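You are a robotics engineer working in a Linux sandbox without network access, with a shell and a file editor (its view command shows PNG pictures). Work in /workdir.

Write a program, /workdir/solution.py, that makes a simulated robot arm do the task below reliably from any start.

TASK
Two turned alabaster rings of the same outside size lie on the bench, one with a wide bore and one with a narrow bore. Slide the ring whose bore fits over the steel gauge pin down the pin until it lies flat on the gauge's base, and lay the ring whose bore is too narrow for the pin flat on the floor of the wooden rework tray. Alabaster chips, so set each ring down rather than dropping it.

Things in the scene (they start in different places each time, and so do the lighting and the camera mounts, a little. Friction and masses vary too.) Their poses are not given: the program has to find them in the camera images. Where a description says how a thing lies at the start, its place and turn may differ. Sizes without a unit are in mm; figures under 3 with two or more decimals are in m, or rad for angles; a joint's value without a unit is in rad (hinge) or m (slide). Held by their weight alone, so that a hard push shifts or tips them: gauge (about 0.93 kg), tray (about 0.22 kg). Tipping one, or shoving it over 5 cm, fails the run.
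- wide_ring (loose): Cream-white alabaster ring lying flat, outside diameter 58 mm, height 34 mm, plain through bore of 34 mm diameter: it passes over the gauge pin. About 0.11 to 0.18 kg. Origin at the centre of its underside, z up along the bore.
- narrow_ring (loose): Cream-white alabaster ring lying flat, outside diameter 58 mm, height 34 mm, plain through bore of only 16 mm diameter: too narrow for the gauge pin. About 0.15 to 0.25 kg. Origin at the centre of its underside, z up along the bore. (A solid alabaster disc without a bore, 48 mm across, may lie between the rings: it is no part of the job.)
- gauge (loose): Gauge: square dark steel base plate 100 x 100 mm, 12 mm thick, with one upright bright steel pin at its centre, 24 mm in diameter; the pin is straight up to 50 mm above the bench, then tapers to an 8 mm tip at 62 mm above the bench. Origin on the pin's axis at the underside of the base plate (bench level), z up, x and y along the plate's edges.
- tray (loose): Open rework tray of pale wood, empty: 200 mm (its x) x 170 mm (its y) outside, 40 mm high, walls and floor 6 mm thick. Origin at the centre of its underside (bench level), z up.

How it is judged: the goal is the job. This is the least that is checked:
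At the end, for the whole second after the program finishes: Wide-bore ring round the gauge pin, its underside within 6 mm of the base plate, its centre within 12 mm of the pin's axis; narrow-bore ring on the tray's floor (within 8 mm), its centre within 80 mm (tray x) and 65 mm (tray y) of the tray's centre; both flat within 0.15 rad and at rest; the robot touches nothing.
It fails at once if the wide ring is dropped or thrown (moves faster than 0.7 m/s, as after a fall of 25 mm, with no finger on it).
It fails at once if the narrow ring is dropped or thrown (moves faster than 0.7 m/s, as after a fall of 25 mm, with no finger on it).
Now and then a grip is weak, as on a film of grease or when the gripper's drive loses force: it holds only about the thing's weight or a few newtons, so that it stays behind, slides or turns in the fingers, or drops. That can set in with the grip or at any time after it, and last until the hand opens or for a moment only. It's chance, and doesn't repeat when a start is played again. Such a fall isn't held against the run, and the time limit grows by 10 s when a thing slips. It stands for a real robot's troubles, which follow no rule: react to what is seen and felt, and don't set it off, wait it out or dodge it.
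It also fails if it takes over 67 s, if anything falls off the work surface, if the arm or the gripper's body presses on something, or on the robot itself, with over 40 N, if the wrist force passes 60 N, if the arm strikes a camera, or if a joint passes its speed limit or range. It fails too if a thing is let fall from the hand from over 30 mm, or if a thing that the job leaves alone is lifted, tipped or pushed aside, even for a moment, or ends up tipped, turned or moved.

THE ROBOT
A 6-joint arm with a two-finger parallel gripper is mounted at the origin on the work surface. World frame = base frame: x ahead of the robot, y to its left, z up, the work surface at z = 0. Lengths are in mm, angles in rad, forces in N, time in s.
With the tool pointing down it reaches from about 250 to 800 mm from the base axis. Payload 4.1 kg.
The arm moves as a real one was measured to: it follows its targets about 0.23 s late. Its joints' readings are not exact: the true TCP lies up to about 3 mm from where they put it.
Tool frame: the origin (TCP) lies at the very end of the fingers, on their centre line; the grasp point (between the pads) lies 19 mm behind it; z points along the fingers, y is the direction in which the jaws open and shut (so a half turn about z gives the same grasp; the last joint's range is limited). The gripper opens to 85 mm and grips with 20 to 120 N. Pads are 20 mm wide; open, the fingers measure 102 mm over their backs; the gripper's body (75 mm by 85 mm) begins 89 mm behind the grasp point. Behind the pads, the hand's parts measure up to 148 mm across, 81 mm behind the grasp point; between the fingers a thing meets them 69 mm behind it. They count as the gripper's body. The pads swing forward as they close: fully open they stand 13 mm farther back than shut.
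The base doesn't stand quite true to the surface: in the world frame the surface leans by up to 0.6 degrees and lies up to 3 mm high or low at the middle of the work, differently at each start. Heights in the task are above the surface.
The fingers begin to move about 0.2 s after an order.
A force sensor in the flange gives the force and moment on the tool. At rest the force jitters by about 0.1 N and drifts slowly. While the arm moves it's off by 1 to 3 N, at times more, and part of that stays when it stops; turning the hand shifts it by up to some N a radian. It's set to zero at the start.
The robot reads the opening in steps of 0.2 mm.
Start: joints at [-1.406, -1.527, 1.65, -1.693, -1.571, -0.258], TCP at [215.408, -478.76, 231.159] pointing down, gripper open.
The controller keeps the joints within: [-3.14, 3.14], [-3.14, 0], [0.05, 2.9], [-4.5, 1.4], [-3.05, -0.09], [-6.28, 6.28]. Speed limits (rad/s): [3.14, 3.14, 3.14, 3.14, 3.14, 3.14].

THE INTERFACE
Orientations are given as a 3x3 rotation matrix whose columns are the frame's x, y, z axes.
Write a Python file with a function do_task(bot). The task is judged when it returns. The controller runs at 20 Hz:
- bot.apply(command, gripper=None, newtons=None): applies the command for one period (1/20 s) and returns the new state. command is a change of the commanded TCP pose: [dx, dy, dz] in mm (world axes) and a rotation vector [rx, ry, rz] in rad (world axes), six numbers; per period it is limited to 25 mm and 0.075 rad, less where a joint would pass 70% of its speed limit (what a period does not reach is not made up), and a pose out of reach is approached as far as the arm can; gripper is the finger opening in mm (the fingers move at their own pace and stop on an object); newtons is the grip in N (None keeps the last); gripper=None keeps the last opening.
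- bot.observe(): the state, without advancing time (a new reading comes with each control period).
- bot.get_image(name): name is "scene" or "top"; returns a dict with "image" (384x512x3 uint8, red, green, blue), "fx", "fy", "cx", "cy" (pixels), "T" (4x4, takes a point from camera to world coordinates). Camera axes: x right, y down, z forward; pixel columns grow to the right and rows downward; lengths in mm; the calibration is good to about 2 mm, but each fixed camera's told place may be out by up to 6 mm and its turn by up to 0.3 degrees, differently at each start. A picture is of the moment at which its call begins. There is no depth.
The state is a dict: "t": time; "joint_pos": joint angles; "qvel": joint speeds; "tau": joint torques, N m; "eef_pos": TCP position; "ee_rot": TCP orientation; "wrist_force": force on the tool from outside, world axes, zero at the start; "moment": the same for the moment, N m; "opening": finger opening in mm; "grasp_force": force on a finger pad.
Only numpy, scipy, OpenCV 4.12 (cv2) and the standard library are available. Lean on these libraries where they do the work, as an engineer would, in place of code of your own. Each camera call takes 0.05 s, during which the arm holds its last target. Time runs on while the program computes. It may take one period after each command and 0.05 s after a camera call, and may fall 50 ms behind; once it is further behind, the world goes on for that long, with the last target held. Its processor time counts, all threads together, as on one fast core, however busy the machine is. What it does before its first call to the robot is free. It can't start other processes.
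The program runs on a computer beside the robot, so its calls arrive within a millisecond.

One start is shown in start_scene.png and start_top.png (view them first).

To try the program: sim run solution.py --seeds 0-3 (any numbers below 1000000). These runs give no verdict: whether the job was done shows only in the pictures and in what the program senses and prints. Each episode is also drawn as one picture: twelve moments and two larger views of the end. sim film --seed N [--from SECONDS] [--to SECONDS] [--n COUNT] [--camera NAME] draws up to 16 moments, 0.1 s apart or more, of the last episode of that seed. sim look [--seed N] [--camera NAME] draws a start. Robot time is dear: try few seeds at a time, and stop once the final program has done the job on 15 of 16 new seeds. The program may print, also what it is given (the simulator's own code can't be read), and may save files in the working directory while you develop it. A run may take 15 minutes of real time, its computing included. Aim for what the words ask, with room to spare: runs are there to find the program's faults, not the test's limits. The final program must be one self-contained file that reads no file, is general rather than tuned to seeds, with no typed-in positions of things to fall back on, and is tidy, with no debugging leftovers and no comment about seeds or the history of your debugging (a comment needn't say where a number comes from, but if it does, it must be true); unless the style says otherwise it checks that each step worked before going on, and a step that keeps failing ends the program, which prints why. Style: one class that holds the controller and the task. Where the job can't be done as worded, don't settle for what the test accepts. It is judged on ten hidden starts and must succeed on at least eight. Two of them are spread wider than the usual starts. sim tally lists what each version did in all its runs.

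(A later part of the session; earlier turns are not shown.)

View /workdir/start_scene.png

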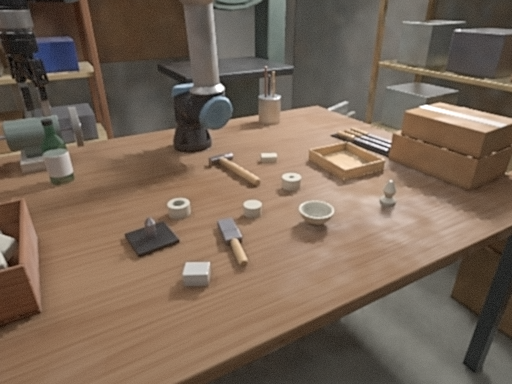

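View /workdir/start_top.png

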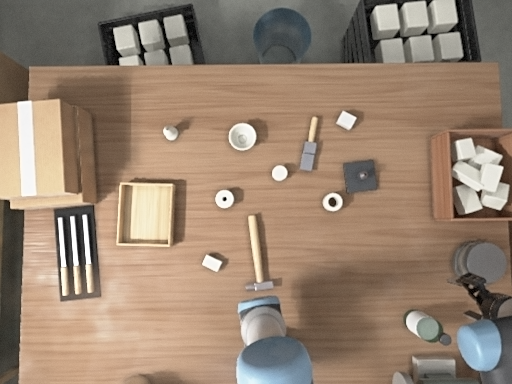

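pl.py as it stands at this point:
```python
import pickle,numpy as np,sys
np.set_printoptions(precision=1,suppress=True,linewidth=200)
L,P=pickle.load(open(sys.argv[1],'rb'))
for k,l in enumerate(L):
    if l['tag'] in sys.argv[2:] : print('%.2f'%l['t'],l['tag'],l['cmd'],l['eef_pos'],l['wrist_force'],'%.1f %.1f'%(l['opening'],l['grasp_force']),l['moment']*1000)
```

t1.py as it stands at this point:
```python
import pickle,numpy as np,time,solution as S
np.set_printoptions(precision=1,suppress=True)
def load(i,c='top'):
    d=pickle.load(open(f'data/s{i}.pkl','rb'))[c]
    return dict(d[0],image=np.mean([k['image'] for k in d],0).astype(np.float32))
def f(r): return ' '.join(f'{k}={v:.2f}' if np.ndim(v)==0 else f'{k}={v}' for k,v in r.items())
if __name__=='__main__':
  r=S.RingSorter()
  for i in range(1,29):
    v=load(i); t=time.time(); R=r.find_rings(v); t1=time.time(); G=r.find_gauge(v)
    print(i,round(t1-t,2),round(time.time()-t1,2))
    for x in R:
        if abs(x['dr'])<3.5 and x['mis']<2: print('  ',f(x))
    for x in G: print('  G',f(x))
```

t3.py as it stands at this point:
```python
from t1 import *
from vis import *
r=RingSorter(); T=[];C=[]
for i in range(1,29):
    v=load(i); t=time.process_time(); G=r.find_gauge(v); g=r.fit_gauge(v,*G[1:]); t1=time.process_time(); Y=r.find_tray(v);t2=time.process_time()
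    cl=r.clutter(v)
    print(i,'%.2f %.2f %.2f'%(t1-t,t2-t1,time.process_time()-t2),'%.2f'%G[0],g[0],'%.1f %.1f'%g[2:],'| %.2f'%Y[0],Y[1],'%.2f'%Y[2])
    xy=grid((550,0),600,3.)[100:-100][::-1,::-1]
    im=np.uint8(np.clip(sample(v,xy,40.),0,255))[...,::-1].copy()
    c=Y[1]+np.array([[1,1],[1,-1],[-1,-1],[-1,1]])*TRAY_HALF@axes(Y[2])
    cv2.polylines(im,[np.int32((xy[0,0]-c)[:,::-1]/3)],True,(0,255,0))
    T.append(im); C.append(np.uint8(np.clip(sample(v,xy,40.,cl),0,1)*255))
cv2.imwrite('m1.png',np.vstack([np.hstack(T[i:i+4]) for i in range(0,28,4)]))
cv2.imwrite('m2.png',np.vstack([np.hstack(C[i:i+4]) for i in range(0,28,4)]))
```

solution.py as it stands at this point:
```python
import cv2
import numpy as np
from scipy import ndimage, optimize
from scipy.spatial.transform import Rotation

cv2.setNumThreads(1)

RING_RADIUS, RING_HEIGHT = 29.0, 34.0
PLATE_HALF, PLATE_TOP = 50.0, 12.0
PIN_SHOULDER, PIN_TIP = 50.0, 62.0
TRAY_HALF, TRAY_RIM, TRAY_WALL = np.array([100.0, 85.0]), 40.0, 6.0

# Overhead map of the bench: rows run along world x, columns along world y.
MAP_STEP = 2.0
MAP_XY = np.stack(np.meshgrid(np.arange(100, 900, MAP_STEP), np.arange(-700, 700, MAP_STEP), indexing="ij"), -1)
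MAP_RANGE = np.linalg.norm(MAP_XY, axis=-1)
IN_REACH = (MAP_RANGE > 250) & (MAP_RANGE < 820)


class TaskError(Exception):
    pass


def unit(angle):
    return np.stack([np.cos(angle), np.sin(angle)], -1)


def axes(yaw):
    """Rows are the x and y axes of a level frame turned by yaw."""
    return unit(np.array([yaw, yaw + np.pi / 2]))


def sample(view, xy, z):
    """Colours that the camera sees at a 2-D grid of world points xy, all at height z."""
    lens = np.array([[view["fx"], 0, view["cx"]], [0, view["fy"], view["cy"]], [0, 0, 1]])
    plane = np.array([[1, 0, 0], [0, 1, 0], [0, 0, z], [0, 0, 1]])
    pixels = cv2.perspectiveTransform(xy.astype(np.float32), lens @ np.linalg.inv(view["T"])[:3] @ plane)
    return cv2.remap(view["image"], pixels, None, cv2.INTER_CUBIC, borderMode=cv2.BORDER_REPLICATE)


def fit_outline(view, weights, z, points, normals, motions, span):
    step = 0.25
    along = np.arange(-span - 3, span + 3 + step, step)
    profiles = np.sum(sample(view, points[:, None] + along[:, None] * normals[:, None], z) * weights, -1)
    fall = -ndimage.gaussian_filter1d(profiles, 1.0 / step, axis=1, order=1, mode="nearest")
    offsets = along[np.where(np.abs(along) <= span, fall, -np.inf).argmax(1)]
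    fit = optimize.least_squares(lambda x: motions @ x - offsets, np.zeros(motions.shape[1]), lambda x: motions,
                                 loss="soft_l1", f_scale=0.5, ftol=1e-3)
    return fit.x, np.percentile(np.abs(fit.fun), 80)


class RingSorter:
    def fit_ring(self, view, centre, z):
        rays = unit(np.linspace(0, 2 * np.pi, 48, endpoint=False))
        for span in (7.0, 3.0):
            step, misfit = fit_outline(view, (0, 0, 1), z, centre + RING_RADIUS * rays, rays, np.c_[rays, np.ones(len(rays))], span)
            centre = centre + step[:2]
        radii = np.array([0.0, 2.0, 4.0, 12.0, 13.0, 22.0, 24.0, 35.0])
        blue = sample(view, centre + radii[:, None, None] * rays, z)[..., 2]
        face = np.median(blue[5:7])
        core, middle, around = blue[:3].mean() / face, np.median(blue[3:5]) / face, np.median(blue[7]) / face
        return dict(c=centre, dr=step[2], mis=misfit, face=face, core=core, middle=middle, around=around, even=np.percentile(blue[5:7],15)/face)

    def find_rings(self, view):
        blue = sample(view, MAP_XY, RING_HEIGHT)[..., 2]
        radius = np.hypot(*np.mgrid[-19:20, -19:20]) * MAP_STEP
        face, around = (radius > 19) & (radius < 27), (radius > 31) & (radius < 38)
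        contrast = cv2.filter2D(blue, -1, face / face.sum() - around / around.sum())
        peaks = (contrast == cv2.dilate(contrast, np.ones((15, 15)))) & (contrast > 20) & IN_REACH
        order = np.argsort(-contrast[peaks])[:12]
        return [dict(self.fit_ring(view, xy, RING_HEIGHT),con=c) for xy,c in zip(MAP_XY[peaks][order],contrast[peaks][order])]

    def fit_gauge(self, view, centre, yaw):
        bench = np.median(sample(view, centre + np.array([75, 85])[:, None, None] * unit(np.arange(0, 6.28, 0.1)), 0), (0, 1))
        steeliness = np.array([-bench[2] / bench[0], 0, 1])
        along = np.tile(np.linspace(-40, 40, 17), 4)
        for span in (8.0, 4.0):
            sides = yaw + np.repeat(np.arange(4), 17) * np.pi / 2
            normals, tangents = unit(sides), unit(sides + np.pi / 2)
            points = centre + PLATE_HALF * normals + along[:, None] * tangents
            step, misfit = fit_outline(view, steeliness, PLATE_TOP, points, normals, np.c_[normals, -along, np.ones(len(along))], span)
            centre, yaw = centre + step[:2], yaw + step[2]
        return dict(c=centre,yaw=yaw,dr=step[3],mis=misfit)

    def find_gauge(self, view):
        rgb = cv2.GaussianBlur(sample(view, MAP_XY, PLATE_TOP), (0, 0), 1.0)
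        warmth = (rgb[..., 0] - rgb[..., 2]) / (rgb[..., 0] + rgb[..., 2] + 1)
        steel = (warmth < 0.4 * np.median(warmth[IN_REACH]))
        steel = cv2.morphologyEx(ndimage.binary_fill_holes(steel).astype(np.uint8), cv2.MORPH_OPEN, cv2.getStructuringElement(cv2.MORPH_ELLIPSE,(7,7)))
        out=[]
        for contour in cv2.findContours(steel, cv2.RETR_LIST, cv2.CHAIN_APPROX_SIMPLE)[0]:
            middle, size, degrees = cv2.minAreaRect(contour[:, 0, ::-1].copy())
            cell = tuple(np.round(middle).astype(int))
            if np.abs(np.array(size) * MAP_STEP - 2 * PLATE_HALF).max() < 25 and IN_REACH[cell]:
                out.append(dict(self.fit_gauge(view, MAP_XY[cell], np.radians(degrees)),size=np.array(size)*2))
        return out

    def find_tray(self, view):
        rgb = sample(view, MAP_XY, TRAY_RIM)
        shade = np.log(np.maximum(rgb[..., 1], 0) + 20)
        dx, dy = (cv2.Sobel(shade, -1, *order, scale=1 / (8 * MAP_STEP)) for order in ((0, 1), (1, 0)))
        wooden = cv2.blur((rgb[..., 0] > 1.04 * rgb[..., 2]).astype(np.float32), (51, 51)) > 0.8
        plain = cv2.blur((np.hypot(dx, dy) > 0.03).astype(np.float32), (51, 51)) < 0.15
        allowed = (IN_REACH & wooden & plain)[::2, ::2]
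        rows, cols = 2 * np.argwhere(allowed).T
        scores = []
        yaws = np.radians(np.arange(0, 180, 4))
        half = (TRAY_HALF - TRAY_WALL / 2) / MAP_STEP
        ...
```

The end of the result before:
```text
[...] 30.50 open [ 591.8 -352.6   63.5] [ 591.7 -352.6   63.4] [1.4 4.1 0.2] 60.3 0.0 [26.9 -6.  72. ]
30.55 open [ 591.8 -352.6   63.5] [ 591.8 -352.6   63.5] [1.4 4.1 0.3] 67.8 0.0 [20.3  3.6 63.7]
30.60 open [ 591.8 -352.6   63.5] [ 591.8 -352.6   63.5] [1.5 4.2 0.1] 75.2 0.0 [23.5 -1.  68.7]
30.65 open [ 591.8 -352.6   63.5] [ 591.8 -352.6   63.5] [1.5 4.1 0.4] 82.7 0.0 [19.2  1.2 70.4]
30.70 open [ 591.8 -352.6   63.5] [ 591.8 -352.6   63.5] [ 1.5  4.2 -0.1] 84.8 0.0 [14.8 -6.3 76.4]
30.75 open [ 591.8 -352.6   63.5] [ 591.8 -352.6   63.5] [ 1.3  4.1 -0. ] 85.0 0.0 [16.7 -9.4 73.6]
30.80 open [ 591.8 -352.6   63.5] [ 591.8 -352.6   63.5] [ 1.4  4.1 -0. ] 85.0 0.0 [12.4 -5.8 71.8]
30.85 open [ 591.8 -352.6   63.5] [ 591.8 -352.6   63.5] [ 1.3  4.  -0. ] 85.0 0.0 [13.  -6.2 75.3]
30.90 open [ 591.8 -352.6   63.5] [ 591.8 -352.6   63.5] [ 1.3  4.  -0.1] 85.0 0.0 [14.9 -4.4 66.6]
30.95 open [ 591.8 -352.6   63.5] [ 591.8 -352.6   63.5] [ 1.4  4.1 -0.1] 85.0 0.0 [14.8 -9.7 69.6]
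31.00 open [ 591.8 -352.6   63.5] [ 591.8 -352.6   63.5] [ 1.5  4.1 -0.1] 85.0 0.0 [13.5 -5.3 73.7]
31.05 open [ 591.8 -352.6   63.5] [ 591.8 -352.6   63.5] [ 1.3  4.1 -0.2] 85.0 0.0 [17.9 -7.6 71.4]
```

```bash
cd /workdir; python3 pl.py data/exp.pkl lift | head -40| cut -c1-150; python3 -c "
import pickle,numpy as np,cv2
L,P=pickle.load(open('data/exp.pkl','rb'))
cv2.imwrite('m1.png',np.vstack([np.hstack([P[i][c]['image'][...,::-1] for i in (1,2,4)]) for c in (1,2)]))"
```

View /workdir/m1.png

View /workdir/pics/film_29_1.png

```text
7.70 lift [554.  190.4   9.5] [554.1 190.5   8.2] [1.5 4.3 1.7] 55.7 16.4 [ 85.8 -44.6  74.9]
7.75 lift [554.  190.4  13.9] [554.1 190.4   8.2] [1.8 3.7 0. ] 55.7 16.6 [  21.8 -139.7   81.8]
7.80 lift [554.  190.4  20.4] [553.9 190.4   8.6] [ 1.4  3.9 -0.9] 55.7 16.4 [ 11.9 -71.7  72.2]
7.85 lift [554.  190.4  28.8] [553.8 190.4   9.9] [ 1.2  4.5 -1.9] 55.7 16.4 [ 24.9 -25.6  72.7]
7.90 lift [554.  190.4  38.4] [553.7 190.4  12.6] [ 1.4  4.  -2.1] 55.7 16.4 [ 29.4 -14.5  73.9]
7.95 lift [554.  190.4  48.7] [553.8 190.4  16.8] [ 2.4  4.  -1.6] 55.4 16.4 [ 59.9 -19.4  70.1]
8.00 lift [554.  190.4  59.3] [553.8 190.4  22.6] [ 1.2  4.3 -1.9] 55.2 16.4 [ 6.5 -9.6 76.1]
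8.05 lift [554.  190.4  69.6] [554.  190.4  29.6] [ 0.1  1.7 -0.8] 53.8 3.4 [-1476.6    86.3    57.7]
8.10 lift [554.  190.4  79.2] [554.2 190.4  37.8] [ 1.   3.9 -0.3] 42.2 0.0 [ 9.9 -0.2 66.6]
8.15 lift [554.  190.4  87.6] [554.4 190.4  46.6] [ 1.8  3.6 -0.3] 30.2 0.0 [12.1 -8.1 72.3]
8.20 lift [554.  190.4  94.1] [554.5 190.4  55.8] [ 1.4  5.  -0.9] 18.3 0.0 [13.1 -4.3 71. ]
8.25 lift [554.  190.4  98.5] [554.6 190.5  64.8] [ 0.5  4.2 -0.1] 6.1 0.0 [10.8 -7.7 68.9]
8.30 lift [554.  190.4 100. ] [554.7 190.5  73.2] [1.1 4.5 0.7] 0.2 0.0 [  9.9 -10.   66.7]
8.35 lift [554.  190.4 100. ] [554.7 190.5  80.6] [0.6 3.9 0.4] 0.0 0.0 [14.6 -5.7 63.2]
8.40 lift [554.  190.4 100. ] [554.7 190.5  86.5] [1.9 4.1 0.7] 0.0 0.0 [16.3  1.6 73.1]
8.45 lift [554.  190.4 100. ] [554.6 190.5  90.8] [2.  4.2 0. ] 0.0 0.0 [11.7 -3.7 76.6]
8.50 lift [554.  190.4 100. ] [554.4 190.5  93.9] [1.7 3.9 0.3] 0.0 0.0 [ 11.7 -10.5  71.5]
8.55 lift [554.  190.4 100. ] [554.3 190.4  95.9] [1.3 4.2 0.3] 0.0 0.0 [ 9.  -3.  68.2]
8.60 lift [554.  190.4 100. ] [554.2 190.4  97.3] [ 1.2  4.5 -0.2] 0.0 0.0 [16.7  4.3 70.1]
8.65 lift [554.  190.4 100. ] [554.2 190.4  98.2] [ 1.3  4.  -0.2] 0.0 0.0 [ 7.8 -5.9 74.6]
8.70 lift [554.  190.4 100. ] [554.1 190.4  98.9] [ 1.3  3.9 -0.3] 0.0 0.0 [ 8.5 -6.8 67.4]
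8.75 lift [554.  190.4 100. ] [554.1 190.4  99.3] [ 1.6  4.1 -0.2] 0.0 0.0 [10.  -3.8 65.8]
8.80 lift [554.  190.4 100. ] [554.  190.4  99.5] [ 1.3  4.2 -0.4] 0.0 0.0 [15.8 -7.9 74. ]
24.70 lift [ 425.5 -217.1    9.5] [ 425.9 -217.4    8.5] [0.5 4.5 9.1] 54.4 42.5 [370.3 253.8  89.2]
24.75 lift [ 425.5 -217.1   13.9] [ 425.9 -217.4    8.6] [2.5 3.4 3.3] 54.4 42.0 [-105.5 -285.4   61.3]
24.80 lift [ 425.5 -217.1   20.4] [ 425.6 -217.2    8.8] [ 1.3  4.2 -2.6] 54.4 42.4 [30.7 17.4 67.1]
24.85 lift [ 425.5 -217.1   28.8] [ 425.3 -217.    10. ] [ 1.7  3.5 -2.1] 54.4 42.4 [22.1 12.8 62.5]
24.90 lift [ 425.5 -217.1   38.4] [ 425.3 -216.9   12.7] [ 1.9  4.1 -3.1] 54.4 42.4 [19.4  4.9 67.9]
24.95 lift [ 425.5 -217.1   48.7] [ 425.3 -216.9   16.9] [ 1.8  4.4 -3.5] 54.4 42.4 [21.7 18.5 77.8]
25.00 lift [ 425.5 -217.1   59.3] [ 425.4 -217.    22.6] [ 2.2  3.9 -2.9] 54.4 42.4 [15.2 -2.9 74.8]
25.05 lift [ 425.5 -217.1   69.6] [ 425.5 -217.1   29.6] [ 1.   4.  -2.4] 54.4 42.4 [13.5  2.6 72.1]
25.10 lift [ 425.5 -217.1   79.2] [ 425.6 -217.2   37.7] [ 2.5  4.  -1.9] 54.4 42.4 [13.9  1.5 74.1]
25.15 lift [ 425.5 -217.1   87.6] [ 425.8 -217.4   46.5] [ 2.1  4.2 -1.9] 54.4 42.4 [ 7.   6.3 73.1]
25.20 lift [ 425.5 -217.1   94.1] [ 425.9 -217.5   55.6] [ 1.9  4.  -1.6] 54.4 42.4 [14.8 -7.7 75.9]
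25.25 lift [ 425.5 -217.1   98.5] [ 426.  -217.6   64.6] [ 1.5  4.1 -1.4] 54.4 42.4 [13.9 -9.5 79.9]
25.30 lift [ 425.5 -217.1  100. ] [ 426.  -217.6   73. ] [ 1.8  4.  -1.1] 54.4 42.4 [16.1 -2.2 74.1]
25.35 lift [ 425.5 -217.1  100. ] [ 426.1 -217.6   80.4] [ 1.5  4.1 -1.5] 54.4 42.4 [13.5  2.2 78.2]
25.40 lift [ 425.5 -217.1  100. ] [ 426.  -217.6   86.3] [ 1.3  3.8 -0.5] 54.4 42.4 [15.4 -1.6 71.9]
25.45 lift [ 425.5 -217.1  100. ] [ 425.9 -217.5   90.6] [ 1.7  3.7 -1.3] 54.4 42.4 [24.6  4.8 76.3]
25.50 lift [ 425.5 -217.1  100. ] [ 425.8 -217.4   93.7] [ 1.5  3.9 -1.9] 54.4 42.4 [18.3 10.6 74. ]
```

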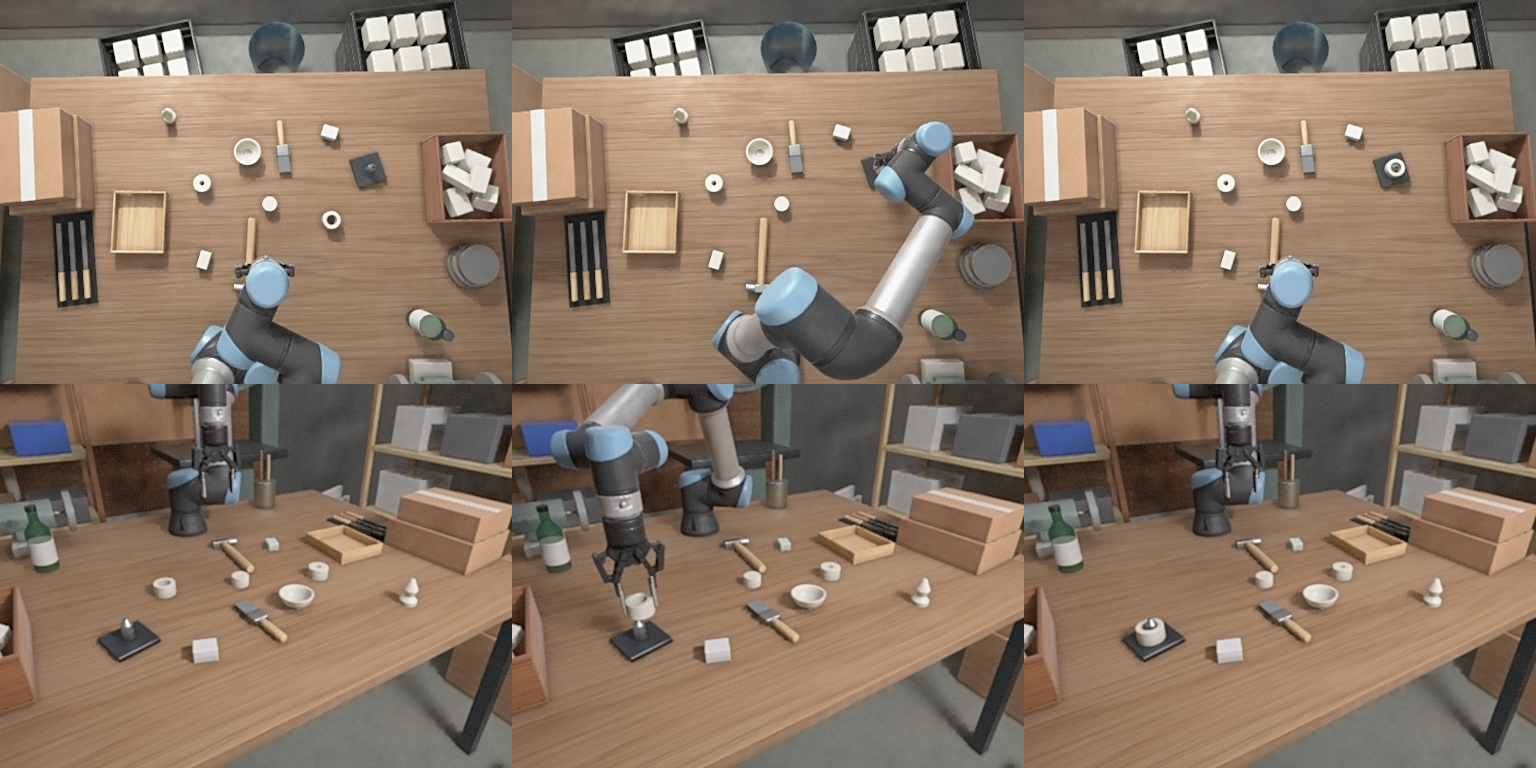

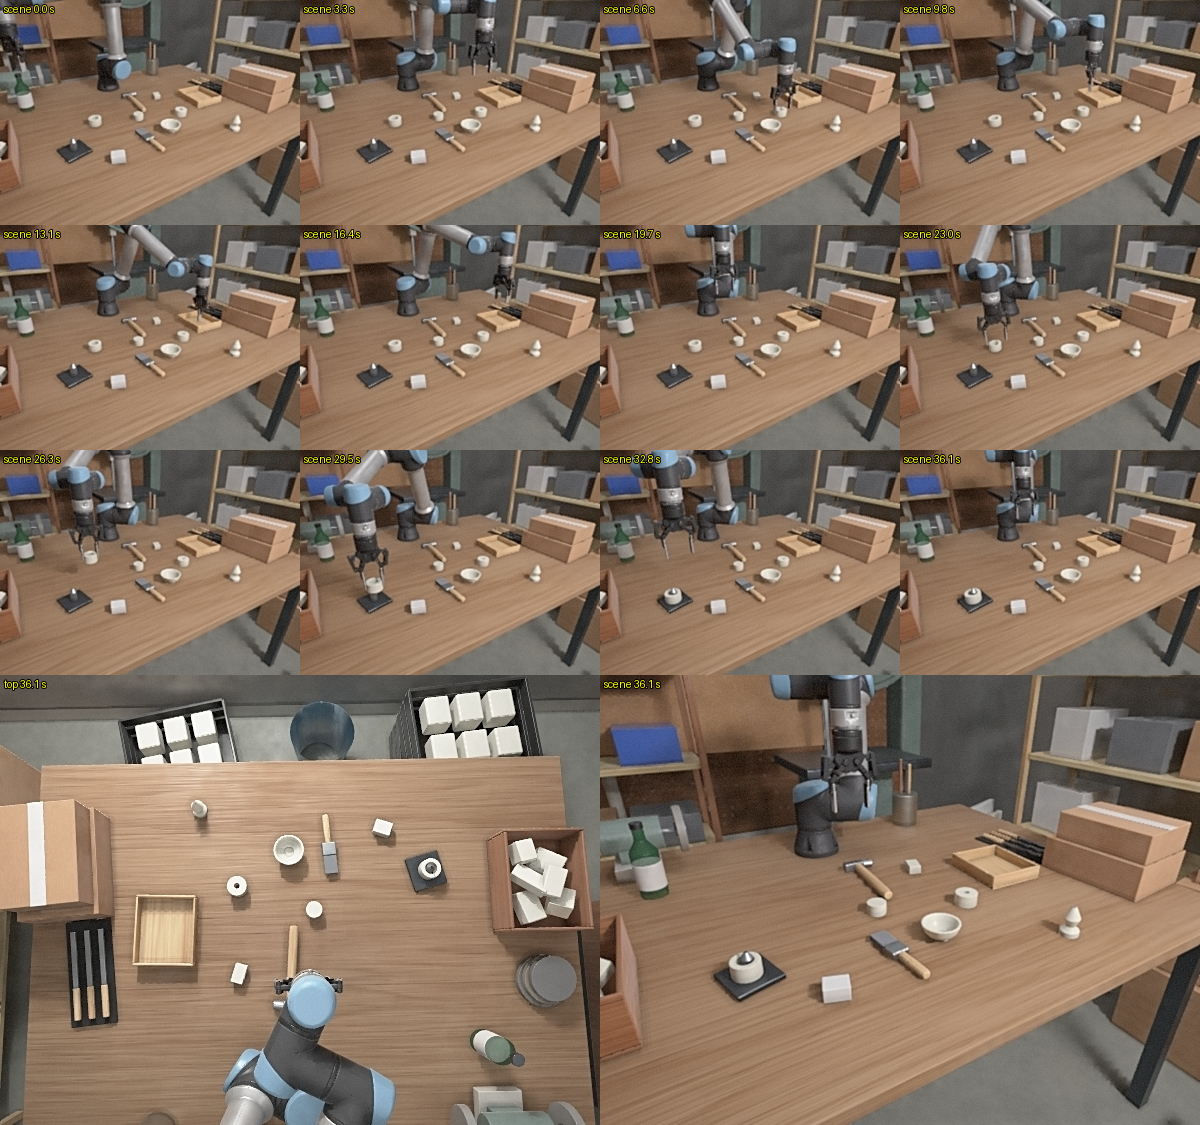

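```bash
cd /workdir; cat > solution.py <<'E'
"""Put the narrow-bore ring in the rework tray and slide the wide-bore ring down the gauge pin.

Things are found in the top camera. Its pose is known too roughly for the 5 mm of play between
bore and pin, so its error is estimated on the way: from which pad meets a ring first, and from
where the camera sees the ring that was set down in the tray. The rest is done by feel.
Units are mm, rad, N and s.
"""
import cv2
import numpy as np
from scipy import ndimage, optimize

RING_RADIUS, RING_HEIGHT = 29.0, 34.0
PLATE_HALF, PLATE_TOP = 50.0, 12.0
PIN_SHOULDER, PIN_TIP, PIN_PLAY = 50.0, 62.0, 5.0
TRAY_HALF, TRAY_RIM, TRAY_WALL = np.array([100.0, 85.0]), 40.0, 6.0

PERIOD = 0.05
REACH = (250.0, 800.0)
LOOKOUTS = ((300.0, 0.0, 200.0), (260.0, -400.0, 230.0))  # TCP places that leave the bench in view
TRAVEL_Z = 100.0        # TCP height at which a held ring clears the things on the bench
GRASP_Z = 6.0           # TCP height above a held ring's underside
HEIGHT_DOUBT = 7.0      # how far a surface may lie from its nominal height
SAG = 20.0              # how far a ring can slide down the pads and still be held
OPEN, CLOSED = 85.0, 40.0
OPEN_SETBACK = 13.0     # open pads end this far behind the TCP
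RING_OPENING = 56.6     # opening read when both pads just touch a ring
GRIP = 40.0
SENSOR_LEVER = 300.0    # from the force sensor to the pads
TOUCH = 3.0             # upward force that counts as contact
ATTEMPTS = 5


def unit(angle):
    return np.stack([np.cos(angle), np.sin(angle)], -1)


def axes(yaw):
    """Rows are the x and y axes of a level frame turned by yaw."""
    return unit(np.array([yaw, yaw + np.pi / 2]))


def grid(centre, half, step, yaw=0.0):
    """Square grid of points; rows advance along x, and columns along y, of a frame turned by yaw."""
    ticks = np.arange(-half, half + step / 2, step)[:, None]
    x_axis, y_axis = axes(yaw)
    return np.float32(centre + ticks * x_axis)[:, None] + np.float32(ticks * y_axis)


def in_reach(xy):
    distance = np.hypot(xy[..., 0], xy[..., 1])
    return (distance > REACH[0]) & (distance < REACH[1]) & (xy[..., 0] > 0)


class RingSorter:
    """Perception, arm control and the task. A step that does not work raises RuntimeError."""

    def __init__(self, bot):
        self.bot = bot
        self.state = bot.observe()
        rotation = self.state["ee_rot"]
        self.target = np.array(self.state["eef_pos"], float)
        self.yaw = np.arctan2(rotation[1, 0], rotation[0, 0])  # heading of the tool's x axis
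        self.view = None
        self.tray = self.gauge = None  # (centre, yaw) as the camera sees them
        self.grasp = None              # (ring as seen, TCP xy, yaw, height under the ring) of the last grasp
        self.holding = False
        self.grip_faltered = False
        # The camera's error over the bench, as shift x, shift y, scale and turn.
        self.error = np.zeros(4)
        self.error_cov = np.diag(np.square([6.0, 6.0, 0.004, 0.003]))

    # ---------------------------------------------------------------- seeing

    def look(self):
        first, second = self.bot.get_image("top"), self.bot.get_image("top")
        self.view = dict(first, image=(np.float32(first["image"]) + second["image"]) / 2)

    def to_pixels(self, xy, z):
        view = self.view
        lens = np.array([[view["fx"], 0, view["cx"]], [0, view["fy"], view["cy"]], [0, 0, 1]])
        plane = np.array([[1, 0, 0], [0, 1, 0], [0, 0, z], [0, 0, 1]])
        return cv2.perspectiveTransform(np.float32(xy), lens @ np.linalg.inv(view["T"])[:3] @ plane)

    def sample(self, image, xy, z, interpolation=cv2.INTER_LINEAR):
        """Values of an image derived from the current view at a 2-D array of points xy at height z."""
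        return cv2.remap(image, self.to_pixels(xy, z), None, interpolation, borderMode=cv2.BORDER_REPLICATE)

    def fit_outline(self, image, z, points, normals, motions, span):
        """Fit an outline to the steepest fall of the image within span along its normals.

        Each column of motions says how one parameter moves the points along their normals.
        Returns the change of the parameters and the remaining misfit in mm.
        """
        step = 0.25
        along = np.arange(-span - 3, span + 3 + step, step)
        profiles = self.sample(image, points[:, None] + along[:, None] * normals[:, None], z, cv2.INTER_CUBIC)
        slope = ndimage.gaussian_filter1d(profiles, 1.0 / step, axis=1, order=1, mode="nearest")
        offsets = along[np.where(np.abs(along) <= span, slope, np.inf).argmin(1)]
        fit = optimize.least_squares(lambda x: motions @ x - offsets, np.zeros(motions.shape[1]),
                                     lambda x: motions, loss="soft_l1", f_scale=0.5, ftol=1e-3)
        return fit.x, np.percentile(np.abs(fit.fun), 75)

    def search_bench(self, image, z, step, yaws, rate):
        """The (score, centre, yaw) within reach that scores best; rate() scores the image on a turned grid."""
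        best = []
        for yaw in yaws:
            xy = grid((400, 0), 720, step, yaw)
            score = rate(self.sample(image, xy, z)) * in_reach(xy)
            cell = np.unravel_index(score.argmax(), score.shape)
            best.append((score[cell], xy[cell].astype(float), yaw))
        return max(best, key=lambda found: found[0])

    def neutral_mask(self):
        """What is grey or white, unlike wood and the shadows on it."""
        red, _, blue = cv2.split(self.view["image"])
        warmth = (red - blue) / (red + blue + 1)
        return np.float32(warmth < 0.45 * np.median(warmth))

    def find_gauge(self):
        """Search for a grey square with none of its colour around it."""
        def rate(steel):
            plate, whole = cv2.blur(steel, (19, 19)), cv2.blur(steel, (27, 27))
            return plate - (whole * 27**2 - plate * 19**2) / (27**2 - 19**2)

        score, *pose = self.search_bench(self.neutral_mask(), PLATE_TOP, 5.0, np.radians(range(0, 90, 10)), rate)
        if score < 0.6:
            raise RuntimeError("the gauge is not in sight")
        return self.fit_gauge(*pose)

    def fit_gauge(self, centre, yaw):
        coolness = self.view["image"][..., 2] - self.view["image"][..., 0]
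        along = np.tile(np.linspace(-38, 38, 17), 4)
        for span in (10.0, 5.0, 5.0):
            sides = yaw + np.repeat(np.arange(4), 17) * np.pi / 2
            normals = unit(sides)
            points = centre + PLATE_HALF * normals + along[:, None] * unit(sides + np.pi / 2)
            motions = np.c_[normals, -along, np.ones(len(along))]
            change, _ = self.fit_outline(coolness, PLATE_TOP / 2, points, normals, motions, span)
            centre, yaw = centre + change[:2], yaw + change[2]
        return centre, yaw

    def find_tray(self):
        """Search for four straight walls around a plain wooden floor."""
        step = 4.0
        half = np.round((TRAY_HALF - TRAY_WALL / 2) / step).astype(int)

        def rate(maps):
            shade, neutral = cv2.split(maps)
            slopes = [np.minimum(np.abs(cv2.Sobel(shade, -1, *order)), 1) for order in ((0, 1), (1, 0))]
            walls = []
            for axis in (0, 1):
                size = [3, 3]
                size[axis] = 2 * half[1 - axis] - 3
                wall = cv2.blur(np.maximum(slopes[axis] - slopes[1 - axis], 0), size)
                walls += [np.roll(wall, side * half[axis], axis) for side in (-1, 1)]
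            filled = cv2.blur(cv2.max(*slopes) + neutral, (2 * half[::-1] - 11).tolist())
            return (np.min(walls, 0) + np.mean(walls, 0) - filled) / 2

        maps = cv2.merge([np.log(self.view["image"][..., 1] + 20), self.neutral_mask()])
        score, *pose = self.search_bench(maps, TRAY_RIM, step, np.radians(range(0, 180, 5)), rate)
        if score < 0.15:
            raise RuntimeError("the tray is not in sight")
        return tuple(pose)

    @staticmethod
    def outside(xy, pose, half):
        """How far points lie outside a rectangle; negative inside it."""
        centre, yaw = pose
        return np.max(np.abs((xy - centre) @ axes(yaw).T) - half, -1)

    def floor_under(self, xy):
        if self.outside(xy, self.tray, TRAY_HALF) < 0:
            return TRAY_WALL
        return PLATE_TOP if self.outside(xy, self.gauge, PLATE_HALF) < 0 else 0.0

    def fit_ring(self, centre):
        """The (centre, kind) of a ring lying flat near this place, or None."""
        blue = self.view["image"][..., 2].copy()
        z = self.floor_under(centre) + RING_HEIGHT
        rays = unit(np.linspace(0, 2 * np.pi, 48, endpoint=False))
        motions = np.c_[rays, np.ones(len(rays))]
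        for span in (9.0, 5.0, 3.0):
            change, misfit = self.fit_outline(blue, z, centre + RING_RADIUS * rays, rays, motions, span)
            centre = centre + change[:2]
        core, middle, face = self.sample(blue, centre + np.array([2.0, 13.0, 23.0])[:, None, None] * rays, z)
        white = np.median(face)
        if abs(change[2]) > 2 or misfit > 2 or np.percentile(face, 25) < 0.8 * white:
            return None
        if np.percentile(middle, 30) < 0.75 * white:
            return centre, "wide"
        return (centre, "narrow") if core.mean() < 0.8 * white else None

    def find_ring(self, kind):
        """Centre of that ring as the camera sees it, or None."""
        step = 2.5
        xy = grid((400, 0), 720, step)
        radius = np.hypot(*np.mgrid[-15:16, -15:16]) * step
        face, around = (radius > 19) & (radius < 27), (radius > 31) & (radius < 38)
        blue = self.sample(self.view["image"][..., 2].copy(), xy, RING_HEIGHT)
        contrast = cv2.filter2D(blue, -1, face / face.sum() - around / around.sum())
        peaks = (contrast == cv2.dilate(contrast, np.ones((13, 13)))) & (contrast > 20) & in_reach(xy)
        for guess in xy[peaks][np.argsort(-contrast[peaks])][:25]:
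            ring = self.fit_ring(guess.astype(float))
            if ring and ring[1] == kind:
                return ring[0]
        return None

    def clutter_image(self):
        """How surely each pixel shows something other than bare bench, from 0 to 1."""
        smooth = cv2.GaussianBlur(self.view["image"], (0, 0), 0.7)
        bench = np.float32(cv2.medianBlur(np.uint8(smooth), 71))
        red, green, blue = cv2.split(np.log((smooth + 10) / (bench + 10)))
        unlike = np.max([np.abs(red - green) / 0.08, np.abs(blue - green) / 0.10, green / 0.15], 0)
        edges = cv2.morphologyEx(green, cv2.MORPH_GRADIENT, np.ones((3, 3))) / 0.2
        clutter = np.maximum(np.clip(unlike - 0.5, 0, 1), np.clip(edges - 0.5, 0, 0.5))
        centre, yaw = self.tray
        corners = centre + np.array([[[1, 1], [1, -1], [-1, -1], [-1, 1]]]) * TRAY_HALF @ axes(yaw)
        rim = np.int32(self.to_pixels(corners, TRAY_RIM).round())
        cv2.fillPoly(clutter, rim, 0.0)
        return cv2.polylines(clutter, rim, True, 1.0, 3)

    # ---------------------------------------------------------------- camera-to-arm calibration

    @staticmethod
    def error_model(seen):
        """Maps the camera's error parameters to (the arm's xy - the camera's xy) at one place."""
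        x, y = seen - (500.0, 0.0)
        return np.array([[1, 0, x, -y], [0, 1, y, x]])

    def to_arm(self, seen):
        return seen + self.error_model(seen) @ self.error

    def learn(self, model, measured, noise):
        """Kalman update of the camera's error; a measurement far out of line is ignored."""
        model = np.atleast_2d(model)
        surprise = measured - model @ self.error
        weight = np.linalg.inv(model @ self.error_cov @ model.T + noise**2 * np.eye(len(model)))
        if surprise @ weight @ surprise < 20:
            gain = self.error_cov @ model.T @ weight
            self.error = self.error + gain @ surprise
            self.error_cov = self.error_cov - gain @ model @ self.error_cov

    def learn_from_pads(self, seen, offset, noise):
        """The ring seen there was felt to lie this far from the TCP along the jaws."""
        jaws = axes(self.yaw)[1]
        self.learn(jaws @ self.error_model(seen), offset + jaws @ (self.target[:2] - seen), noise)

    def learn_from_placing(self, seen, released_at, yaw):
        """The jaws centre a ring between them, but its offset across them travels with the hand."""
        picked, picked_at, picked_yaw, _ = self.grasp
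        carried = np.outer(unit(yaw), unit(picked_yaw))
        self.learn(self.error_model(seen) - carried @ self.error_model(picked),
                   released_at - seen + carried @ (picked - picked_at), 1.5)

    def tcp_for_ring_at(self, seen, yaw):
        """Where the TCP must be for the held ring to be over a place that the camera sees."""
        picked, picked_at, picked_yaw, _ = self.grasp
        return self.to_arm(seen) - unit(yaw) * (unit(picked_yaw) @ (self.to_arm(picked) - picked_at))

    # ---------------------------------------------------------------- moving

    def step(self, target=None, yaw=None, **gripper):
        """One control period, during which a held ring is watched."""
        target = self.target if target is None else np.array(target, float)
        yaw = self.yaw if yaw is None else yaw
        self.state = self.bot.apply([*(target - self.target), 0.0, 0.0, yaw - self.yaw], **gripper)
        self.target, self.yaw = target, yaw
        if self.holding:
            self.grip_faltered |= self.state["grasp_force"] < 0.6 * GRIP
            if self.state["opening"] < RING_OPENING - 10:
                self.holding = False
                raise RuntimeError("the ring slipped out of the fingers")

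    def settle(self):
        """Wait for the lagging arm to come to rest."""
        for _ in range(30):
            before = self.state["eef_pos"]
            self.step()
            if np.linalg.norm(self.state["eef_pos"] - before) < 0.2 and np.abs(self.state["qvel"]).max() < 0.02:
                return

    def move(self, goal, yaw=None, via=None, speed=400.0, acceleration=1200.0):
        """Move the target smoothly to the goal, on a curve drawn towards via if that is given."""
        start, start_yaw, goal = self.target, self.yaw, np.array(goal, float)
        turn = 0.0 if yaw is None else yaw - start_yaw
        via = (start + goal) / 2 if via is None else via
        length = np.linalg.norm(via - start) + np.linalg.norm(goal - via)
        duration = max(1.5 * length / speed, np.sqrt(6 * length / acceleration), 1.5 * abs(turn) / 1.2)
        for s in np.linspace(0, 1, int(duration / PERIOD) + 2)[1:]:
            s = s * s * (3 - 2 * s)
            self.step((1 - s)**2 * start + 2 * s * (1 - s) * via + s**2 * goal, start_yaw + s * turn)

    def move_to_height(self, z, **pace):
        self.move([*self.target[:2], z], **pace)

    def arrive(self):
        """Settle in free space, and make up for any motion that the controller cut short."""
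        goal, yaw = self.target, self.yaw
        for _ in range(3):
            self.settle()
            rotation = self.state["ee_rot"]
            turn = (np.arctan2(rotation[1, 0], rotation[0, 0]) - yaw + np.pi) % (2 * np.pi) - np.pi
            if np.linalg.norm(self.state["eef_pos"] - goal) < 1.5 and abs(turn) < 0.03:
                return
            self.target, self.yaw = np.array(self.state["eef_pos"]), yaw + turn
            self.move(goal, yaw)
        raise RuntimeError("the arm did not reach its target")

    def wrench(self):
        return np.r_[self.state["wrist_force"], 1000 * np.asarray(self.state["moment"])]

    def tare(self):
        readings = []
        for _ in range(3):
            self.step()
            readings.append(self.wrench())
        return np.mean(readings, 0)

    @staticmethod
    def side_force(load):
        """Level force at the pads, taken from the moment, which is the quieter signal."""
        return np.array([-load[4], load[3]]) / SENSOR_LEVER

    def feel_down(self, lowest, speed, zero, side_limit=np.inf):
        """Lower the hand until it touches something; returns the load then, or None if it never does."""
        while self.target[2] > lowest:
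            self.step(self.target - (0, 0, min(speed * PERIOD, self.target[2] - lowest)))
            load = self.wrench() - zero
            if load[2] > TOUCH or np.linalg.norm(self.side_force(load)) > side_limit:
                # The arm lags its target, so pull the target back past it to brake.
                here = np.r_[self.target[:2], self.state["eef_pos"][2]]
                self.step(here + (0, 0, 0.2 * speed))
                self.step(here)
                return load
        return None

    def open_hand(self):
        self.holding = False
        self.step(gripper=OPEN)
        for _ in range(30):
            if self.state["opening"] > RING_OPENING + 14:
                return
            self.step()
        raise RuntimeError("the hand did not open")

    def go_and_look(self, lookout):
        self.move_to_height(max(self.target[2], TRAVEL_Z + 20), acceleration=2000.0)
        self.move(lookout)
        self.settle()
        self.look()

    # ---------------------------------------------------------------- planning

    def choose_yaw(self, ring, clutter):
        """The hand's heading that keeps the open fingers farthest from the ring's neighbours."""
        around = grid((0, 0), 90, 3.0)
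        nearby = self.sample(clutter, ring + around, RING_HEIGHT / 2) * (np.linalg.norm(around, axis=-1) > 40)

        def cost(yaw):
            across, along = np.abs(around @ axes(yaw).T).T
            gap = np.hypot(np.maximum(across - 12, 0), np.maximum(np.abs(along - 45) - 7, 0)).T
            return np.sum(nearby * np.exp(-gap / 7)) + 0.1 * abs(yaw - self.yaw)

        # A half turn gives the same grasp; this range keeps the last joint well inside its limits.
        return min(np.radians(range(-135, 90, 5)), key=cost)

    def choose_via(self, goal, clutter):
        """A via point that carries the ring over as much bare bench as possible."""
        start = self.target[:2]
        hazard = cv2.dilate(clutter, cv2.getStructuringElement(cv2.MORPH_ELLIPSE, (23, 23)))
        s = np.linspace(0, 1, 40)[:, None]

        def cost(via):
            path = (1 - s)**2 * start + 2 * s * (1 - s) * via + s**2 * goal
            length = np.linalg.norm(np.diff(path, axis=0), axis=1).sum()
            return length * (0.25 + self.sample(hazard, path[None], 0).mean()) + 1e4 * np.sum(~in_reach(path))

        distance = np.linalg.norm(goal - start)
        return min(grid((start + goal) / 2, distance / 2, distance / 8 + 1).reshape(-1, 2), key=cost)

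    # ---------------------------------------------------------------- handling a ring

    def straddle(self, ring, floor, yaw):
        """Bring the open fingers down around the ring."""
        fingers_clear = floor + RING_HEIGHT - OPEN_SETBACK + HEIGHT_DOUBT + 2
        self.move([*self.to_arm(ring), TRAVEL_Z], yaw)
        for _ in range(3):
            self.move([*self.to_arm(ring), fingers_clear])
            self.arrive()
            load = self.feel_down(floor + GRASP_Z, 18.0, self.tare())
            if load is None:
                self.settle()
                return
            # A finger has landed on the ring: the moment of the upward force tells which one.
            lever = SENSOR_LEVER * (self.side_force(load) - load[:2]) @ axes(self.yaw)[1]
            self.learn_from_pads(ring, np.sign(lever) * (OPEN / 2 - RING_RADIUS + 1), 2.0)
            self.move_to_height(fingers_clear)
        raise RuntimeError("the fingers do not fit around the ring")

    def close_on(self, ring):
        """Close slowly, noting when and on which side a pad first meets the ring, then grip."""
        zero, offset = self.tare(), None
        for opening in np.r_[np.arange(OPEN, RING_OPENING - 2, -1.6), [CLOSED] * 15]:
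            self.step(gripper=opening, newtons=GRIP)
            push = self.side_force(self.wrench() - zero) @ axes(self.yaw)[1]
            if offset is None and abs(push) > 0.25:
                offset = np.sign(push) * max(self.state["opening"] + 0.8 - RING_OPENING, 0) / 2
            if self.state["grasp_force"] > 0.8 * GRIP:
                break
        if abs(self.state["opening"] - RING_OPENING) > 6:
            raise RuntimeError("the fingers did not close on a ring")
        self.learn_from_pads(ring, offset or 0.0, 1.0)

    def pick(self, ring, clutter):
        floor = self.floor_under(ring)
        self.straddle(ring, floor, self.choose_yaw(ring, clutter))
        self.close_on(ring)
        self.grasp = (ring, self.target[:2], self.yaw, floor)
        self.holding, self.grip_faltered = True, False
        self.move_to_height(TRAVEL_Z, acceleration=700.0)

    def carry(self, place, yaw, clutter):
        goal = self.tcp_for_ring_at(place, yaw)
        via = np.r_[self.choose_via(goal, clutter), TRAVEL_Z]
        self.move([*goal, TRAVEL_Z], yaw, via, speed=350.0, acceleration=700.0)

    def land(self, floor, zero):
        """Lower the held ring onto a surface and let go of it there."""
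        nominal = floor + GRASP_Z
        if self.feel_down(nominal + HEIGHT_DOUBT - 2, 20.0, zero) is None:
            if self.feel_down(nominal - HEIGHT_DOUBT - 3, 9.0, zero) is None and not self.grip_faltered:
                raise RuntimeError("nothing was felt under the ring")
        self.open_hand()

    def set_down(self, floor):
        self.move_to_height(min(self.target[2], floor + GRASP_Z + HEIGHT_DOUBT + SAG), acceleration=700.0)
        self.arrive()
        self.land(floor, self.tare())

    def thread_on_pin(self):
        """Lower the ring over the pin, stepping aside whenever the pin pushes on it."""
        self.move_to_height(PIN_TIP + GRASP_Z + HEIGHT_DOUBT + SAG, acceleration=700.0)
        self.arrive()
        zero = self.tare()
        for _ in range(6):
            load = self.feel_down(PIN_SHOULDER + GRASP_Z - HEIGHT_DOUBT - 5, 22.0, zero, side_limit=0.6)
            if load is None:
                self.land(PLATE_TOP, zero)
                return
            push = self.side_force(load)
            self.move(self.target + np.r_[PIN_PLAY * push / np.linalg.norm(push), 2.0])
            self.settle()
        raise RuntimeError("the ring does not go over the pin")

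    def put_back(self):
        """Return a ring that could not be placed to where it was picked up."""
        _, picked_at, yaw, floor = self.grasp
        if np.linalg.norm(self.target[:2] - picked_at) > 1:
            self.move_to_height(TRAVEL_Z, acceleration=700.0)
            self.move([*picked_at, TRAVEL_Z], yaw, acceleration=700.0)
        self.set_down(floor)

    # ---------------------------------------------------------------- the task

    def locate(self, kind):
        """Find a ring in the current view, or else with the arm out of the way elsewhere."""
        ring = self.find_ring(kind)
        for lookout in LOOKOUTS[::-1]:
            if ring is None:
                self.go_and_look(lookout)
                ring = self.find_ring(kind)
        if ring is None:
            raise RuntimeError(f"the {kind} ring is not to be seen lying flat within reach")
        return ring

    def in_place(self, kind, ring):
        if kind == "narrow":
            return self.outside(ring, self.tray, TRAY_HALF - RING_RADIUS) < 3
        return np.linalg.norm(ring - self.gauge[0]) < PIN_PLAY + 4

    def transfer(self, kind, ring):
        clutter = self.clutter_image()
        self.pick(ring, clutter)
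        if kind == "narrow":
            # With a quarter turn, the ring's place in the tray reveals the camera's error both ways.
            self.carry(self.tray[0], self.yaw - np.copysign(np.pi / 2, self.yaw), clutter)
            self.set_down(TRAY_WALL)
        else:
            self.carry(self.gauge[0], self.yaw, clutter)
            self.thread_on_pin()

    def sort(self, kind):
        """Bring one ring to its place, until the camera sees it there."""
        ring = self.locate(kind)
        for _ in range(ATTEMPTS):
            if self.in_place(kind, ring):
                return
            release = None
            try:
                self.transfer(kind, ring)
                release = (self.target[:2], self.yaw)
            except RuntimeError as trouble:
                print(f"{kind} ring: {trouble}")
                self.recover()
            self.go_and_look(LOOKOUTS[0])
            self.gauge = self.fit_gauge(*self.gauge)
            ring = self.locate(kind)
            if kind == "narrow" and release and not self.grip_faltered:
                self.learn_from_placing(ring, *release)
        if not self.in_place(kind, ring):
            raise RuntimeError(f"the {kind} ring is not in its place after {ATTEMPTS} attempts")

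    def recover(self):
        if self.holding:
            try:
                self.put_back()
            except RuntimeError:
                if self.holding:
                    raise
        self.open_hand()

    def run(self):
        self.look()
        self.gauge, self.tray = self.find_gauge(), self.find_tray()
        for kind in ("narrow", "wide"):
            self.sort(kind)


def do_task(bot):
    cv2.setNumThreads(1)
    try:
        RingSorter(bot).run()
    except RuntimeError as reason:
        print(f"Stopped: {reason}")
    else:
        print("Done: the narrow ring is in the tray and the wide ring is on the gauge.")
E
cat > t4.py <<'E'
from t1 import load
from solution import *
import time
np.set_printoptions(precision=1,suppress=True)
class B:
    def observe(s): return dict(ee_rot=np.array([[.41,0,0],[-.912,0,0],[0,0,-1]]),eef_pos=[215,-479,231])
cv2.setNumThreads(1);T=[]
for i in range(1,29):
    r=RingSorter(B()); r.view=load(i); t=time.process_time()
    r.gauge,r.tray=r.find_gauge(),r.find_tray(); t1=time.process_time()
    R=[r.find_ring(k) for k in('narrow','wide')]; t2=time.process_time(); cl=r.clutter_image()
    xy=grid((550,0),600,3.)[100:-100][::-1,::-1]
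    im=np.uint8(r.sample(r.view['image'],xy,20.))[...,::-1].copy()
    im[...,0]=np.maximum(im[...,0],np.uint8(255*r.sample(cl,xy,20.)))
    def pl(c,col): cv2.polylines(im,[np.int32((xy[0,0]-c)[:,::-1]/3)],False,col)
    for ring,g in zip(R,(r.tray[0],r.gauge[0])):
        y=r.choose_yaw(ring,cl)
        for s in(1,-1): pl(ring+np.array([[11,42*s],[11,52*s],[-11,52*s],[-11,42*s],[11,42*s]])@axes(y),(0,0,255))
        r.target=np.r_[ring,0]; via=r.choose_via(g,cl); s=np.linspace(0,1,20)[:,None]
        pl((1-s)**2*ring+2*s*(1-s)*via+s*s*g,(0,255,0))
    print(i,'%.2f %.2f %.2f'%(t1-t,t2-t1,time.process_time()-t2),r.gauge[0],r.tray[0],R)
    T.append(im)
cv2.imwrite('m1.png',np.vstack([np.hstack(T[i:i+4]) for i in range(0,28,4)]))
E
python3 t4.py
```

View /workdir/m1.png

```text
1 1.15 0.20 0.19 [ 592.  -352.5] [444. 404.] [array([554. , 190.5]), array([ 425.4, -217.2])]
2 0.94 0.16 0.14 [389.9 411.3] [ 454.5 -289.9] [array([ 487.6, -115.8]), array([461.5,  58.3])]
3 1.85 0.49 0.51 [ 601.2 -278.7] [590.8 344.7] [array([453.4, 185.6]), array([ 553.7, -104.5])]
4 1.08 0.22 0.22 [ 471.5 -273.7] [513.4 423.7] [array([598.2, -12.7]), array([646.4, 107. ])]
5 1.28 0.21 0.20 [ 514.5 -438.6] [566.8 324. ] [array([426.6, 196.8]), array([ 535.7, -107.8])]
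6 1.21 0.16 0.15 [ 587.3 -313.9] [583.7 401.5] [array([503.1, 221. ]), array([459.5, -14.1])]
7 1.01 0.20 0.18 [ 486.8 -381.9] [548.8 399.9] [array([430.8, 231.5]), array([ 588.7, -103.9])]
8 1.11 0.24 0.18 [529.2 405.6] [ 470.6 -431.8] [array([418.2,  67.3]), array([ 465.7, -240.1])]
9 1.34 0.19 0.16 [ 558.2 -281.3] [562.  394.1] [array([482. , -34.1]), array([527.6, 132. ])]
10 1.13 0.17 0.16 [ 477.1 -357.1] [635.  297.6] [array([580.2,  39.3]), array([ 525.6, -122.2])]
11 1.07 0.22 0.17 [473.9 248.9] [ 404.7 -411.1] [array([ 437.1, -235.6]), array([459.8,  13.9])]
12 1.06 0.18 0.19 [543.4 397.3] [ 407.  -374.9] [array([491. , 242.7]), array([ 556.5, -128.9])]
13 0.95 0.16 0.14 [657.6 257.7] [ 581.5 -283.8] [array([ 415.4, -232.2]), array([425.9, 128.1])]
14 0.86 0.15 0.15 [ 565.4 -418.2] [428.8 267.5] [array([613.3, 226.9]), array([ 470.2, -113.9])]
15 1.08 0.19 0.17 [ 448.  -414.9] [423.3 403.5] [array([425.7, 124.8]), array([580.1,  20.1])]
16 1.00 0.18 0.16 [559.4 283.5] [ 581.4 -268.6] [array([471.7, -99.9]), array([442.6, 159.4])]
17 1.23 0.24 0.22 [513.3 357.4] [ 424.  -411.5] [array([486.9, 142. ]), array([ 391.9, -209.9])]
18 1.16 0.16 0.15 [564.1 416.2] [ 592. -324.] [array([597.5, -73.2]), array([535.2, 125.9])]
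19 0.93 0.16 0.16 [ 494.8 -365.9] [416. 408.] [array([ 540. , -200.3]), array([509. , 253.5])]
20 0.95 0.16 0.16 [446.  251.3] [ 427.8 -364.7] [array([578.4, -52.2]), array([525.6,  82.1])]
21 1.01 0.14 0.13 [512.  384.4] [ 539.3 -361.7] [array([ 535.4, -187.4]), array([513. , 229.4])]
22 1.20 0.19 0.16 [621.7 279.6] [ 513.  -327.4] [array([491.8, 199.6]), array([ 490.2, -138.3])]
23 1.00 0.17 0.15 [603.9 345. ] [ 475.4 -331.8] [array([ 522.9, -171.3]), array([626.4, 135.8])]
24 0.77 0.14 0.13 [ 477.4 -378.1] [461.8 419.6] [array([560.1, -44.3]), array([557.6,  84.1])]
25 0.83 0.15 0.17 [536.4 306.3] [ 507.  -259.7] [array([ 546. , -109.8]), array([537.8, 160.4])]
26 1.13 0.17 0.15 [ 461.4 -223.2] [397.4 353.8] [array([580.9, -87.7]), array([502.7, 189.2])]
27 0.84 0.17 0.16 [ 501.1 -338.4] [556.1 378.6] [array([395.8, 168.4]), array([ 658.6, -132.3])]
28 0.96 0.25 0.18 [463.8 286.3] [ 452.3 -250.7] [array([598. ,  46.2]), array([606.8, -87.1])]
```

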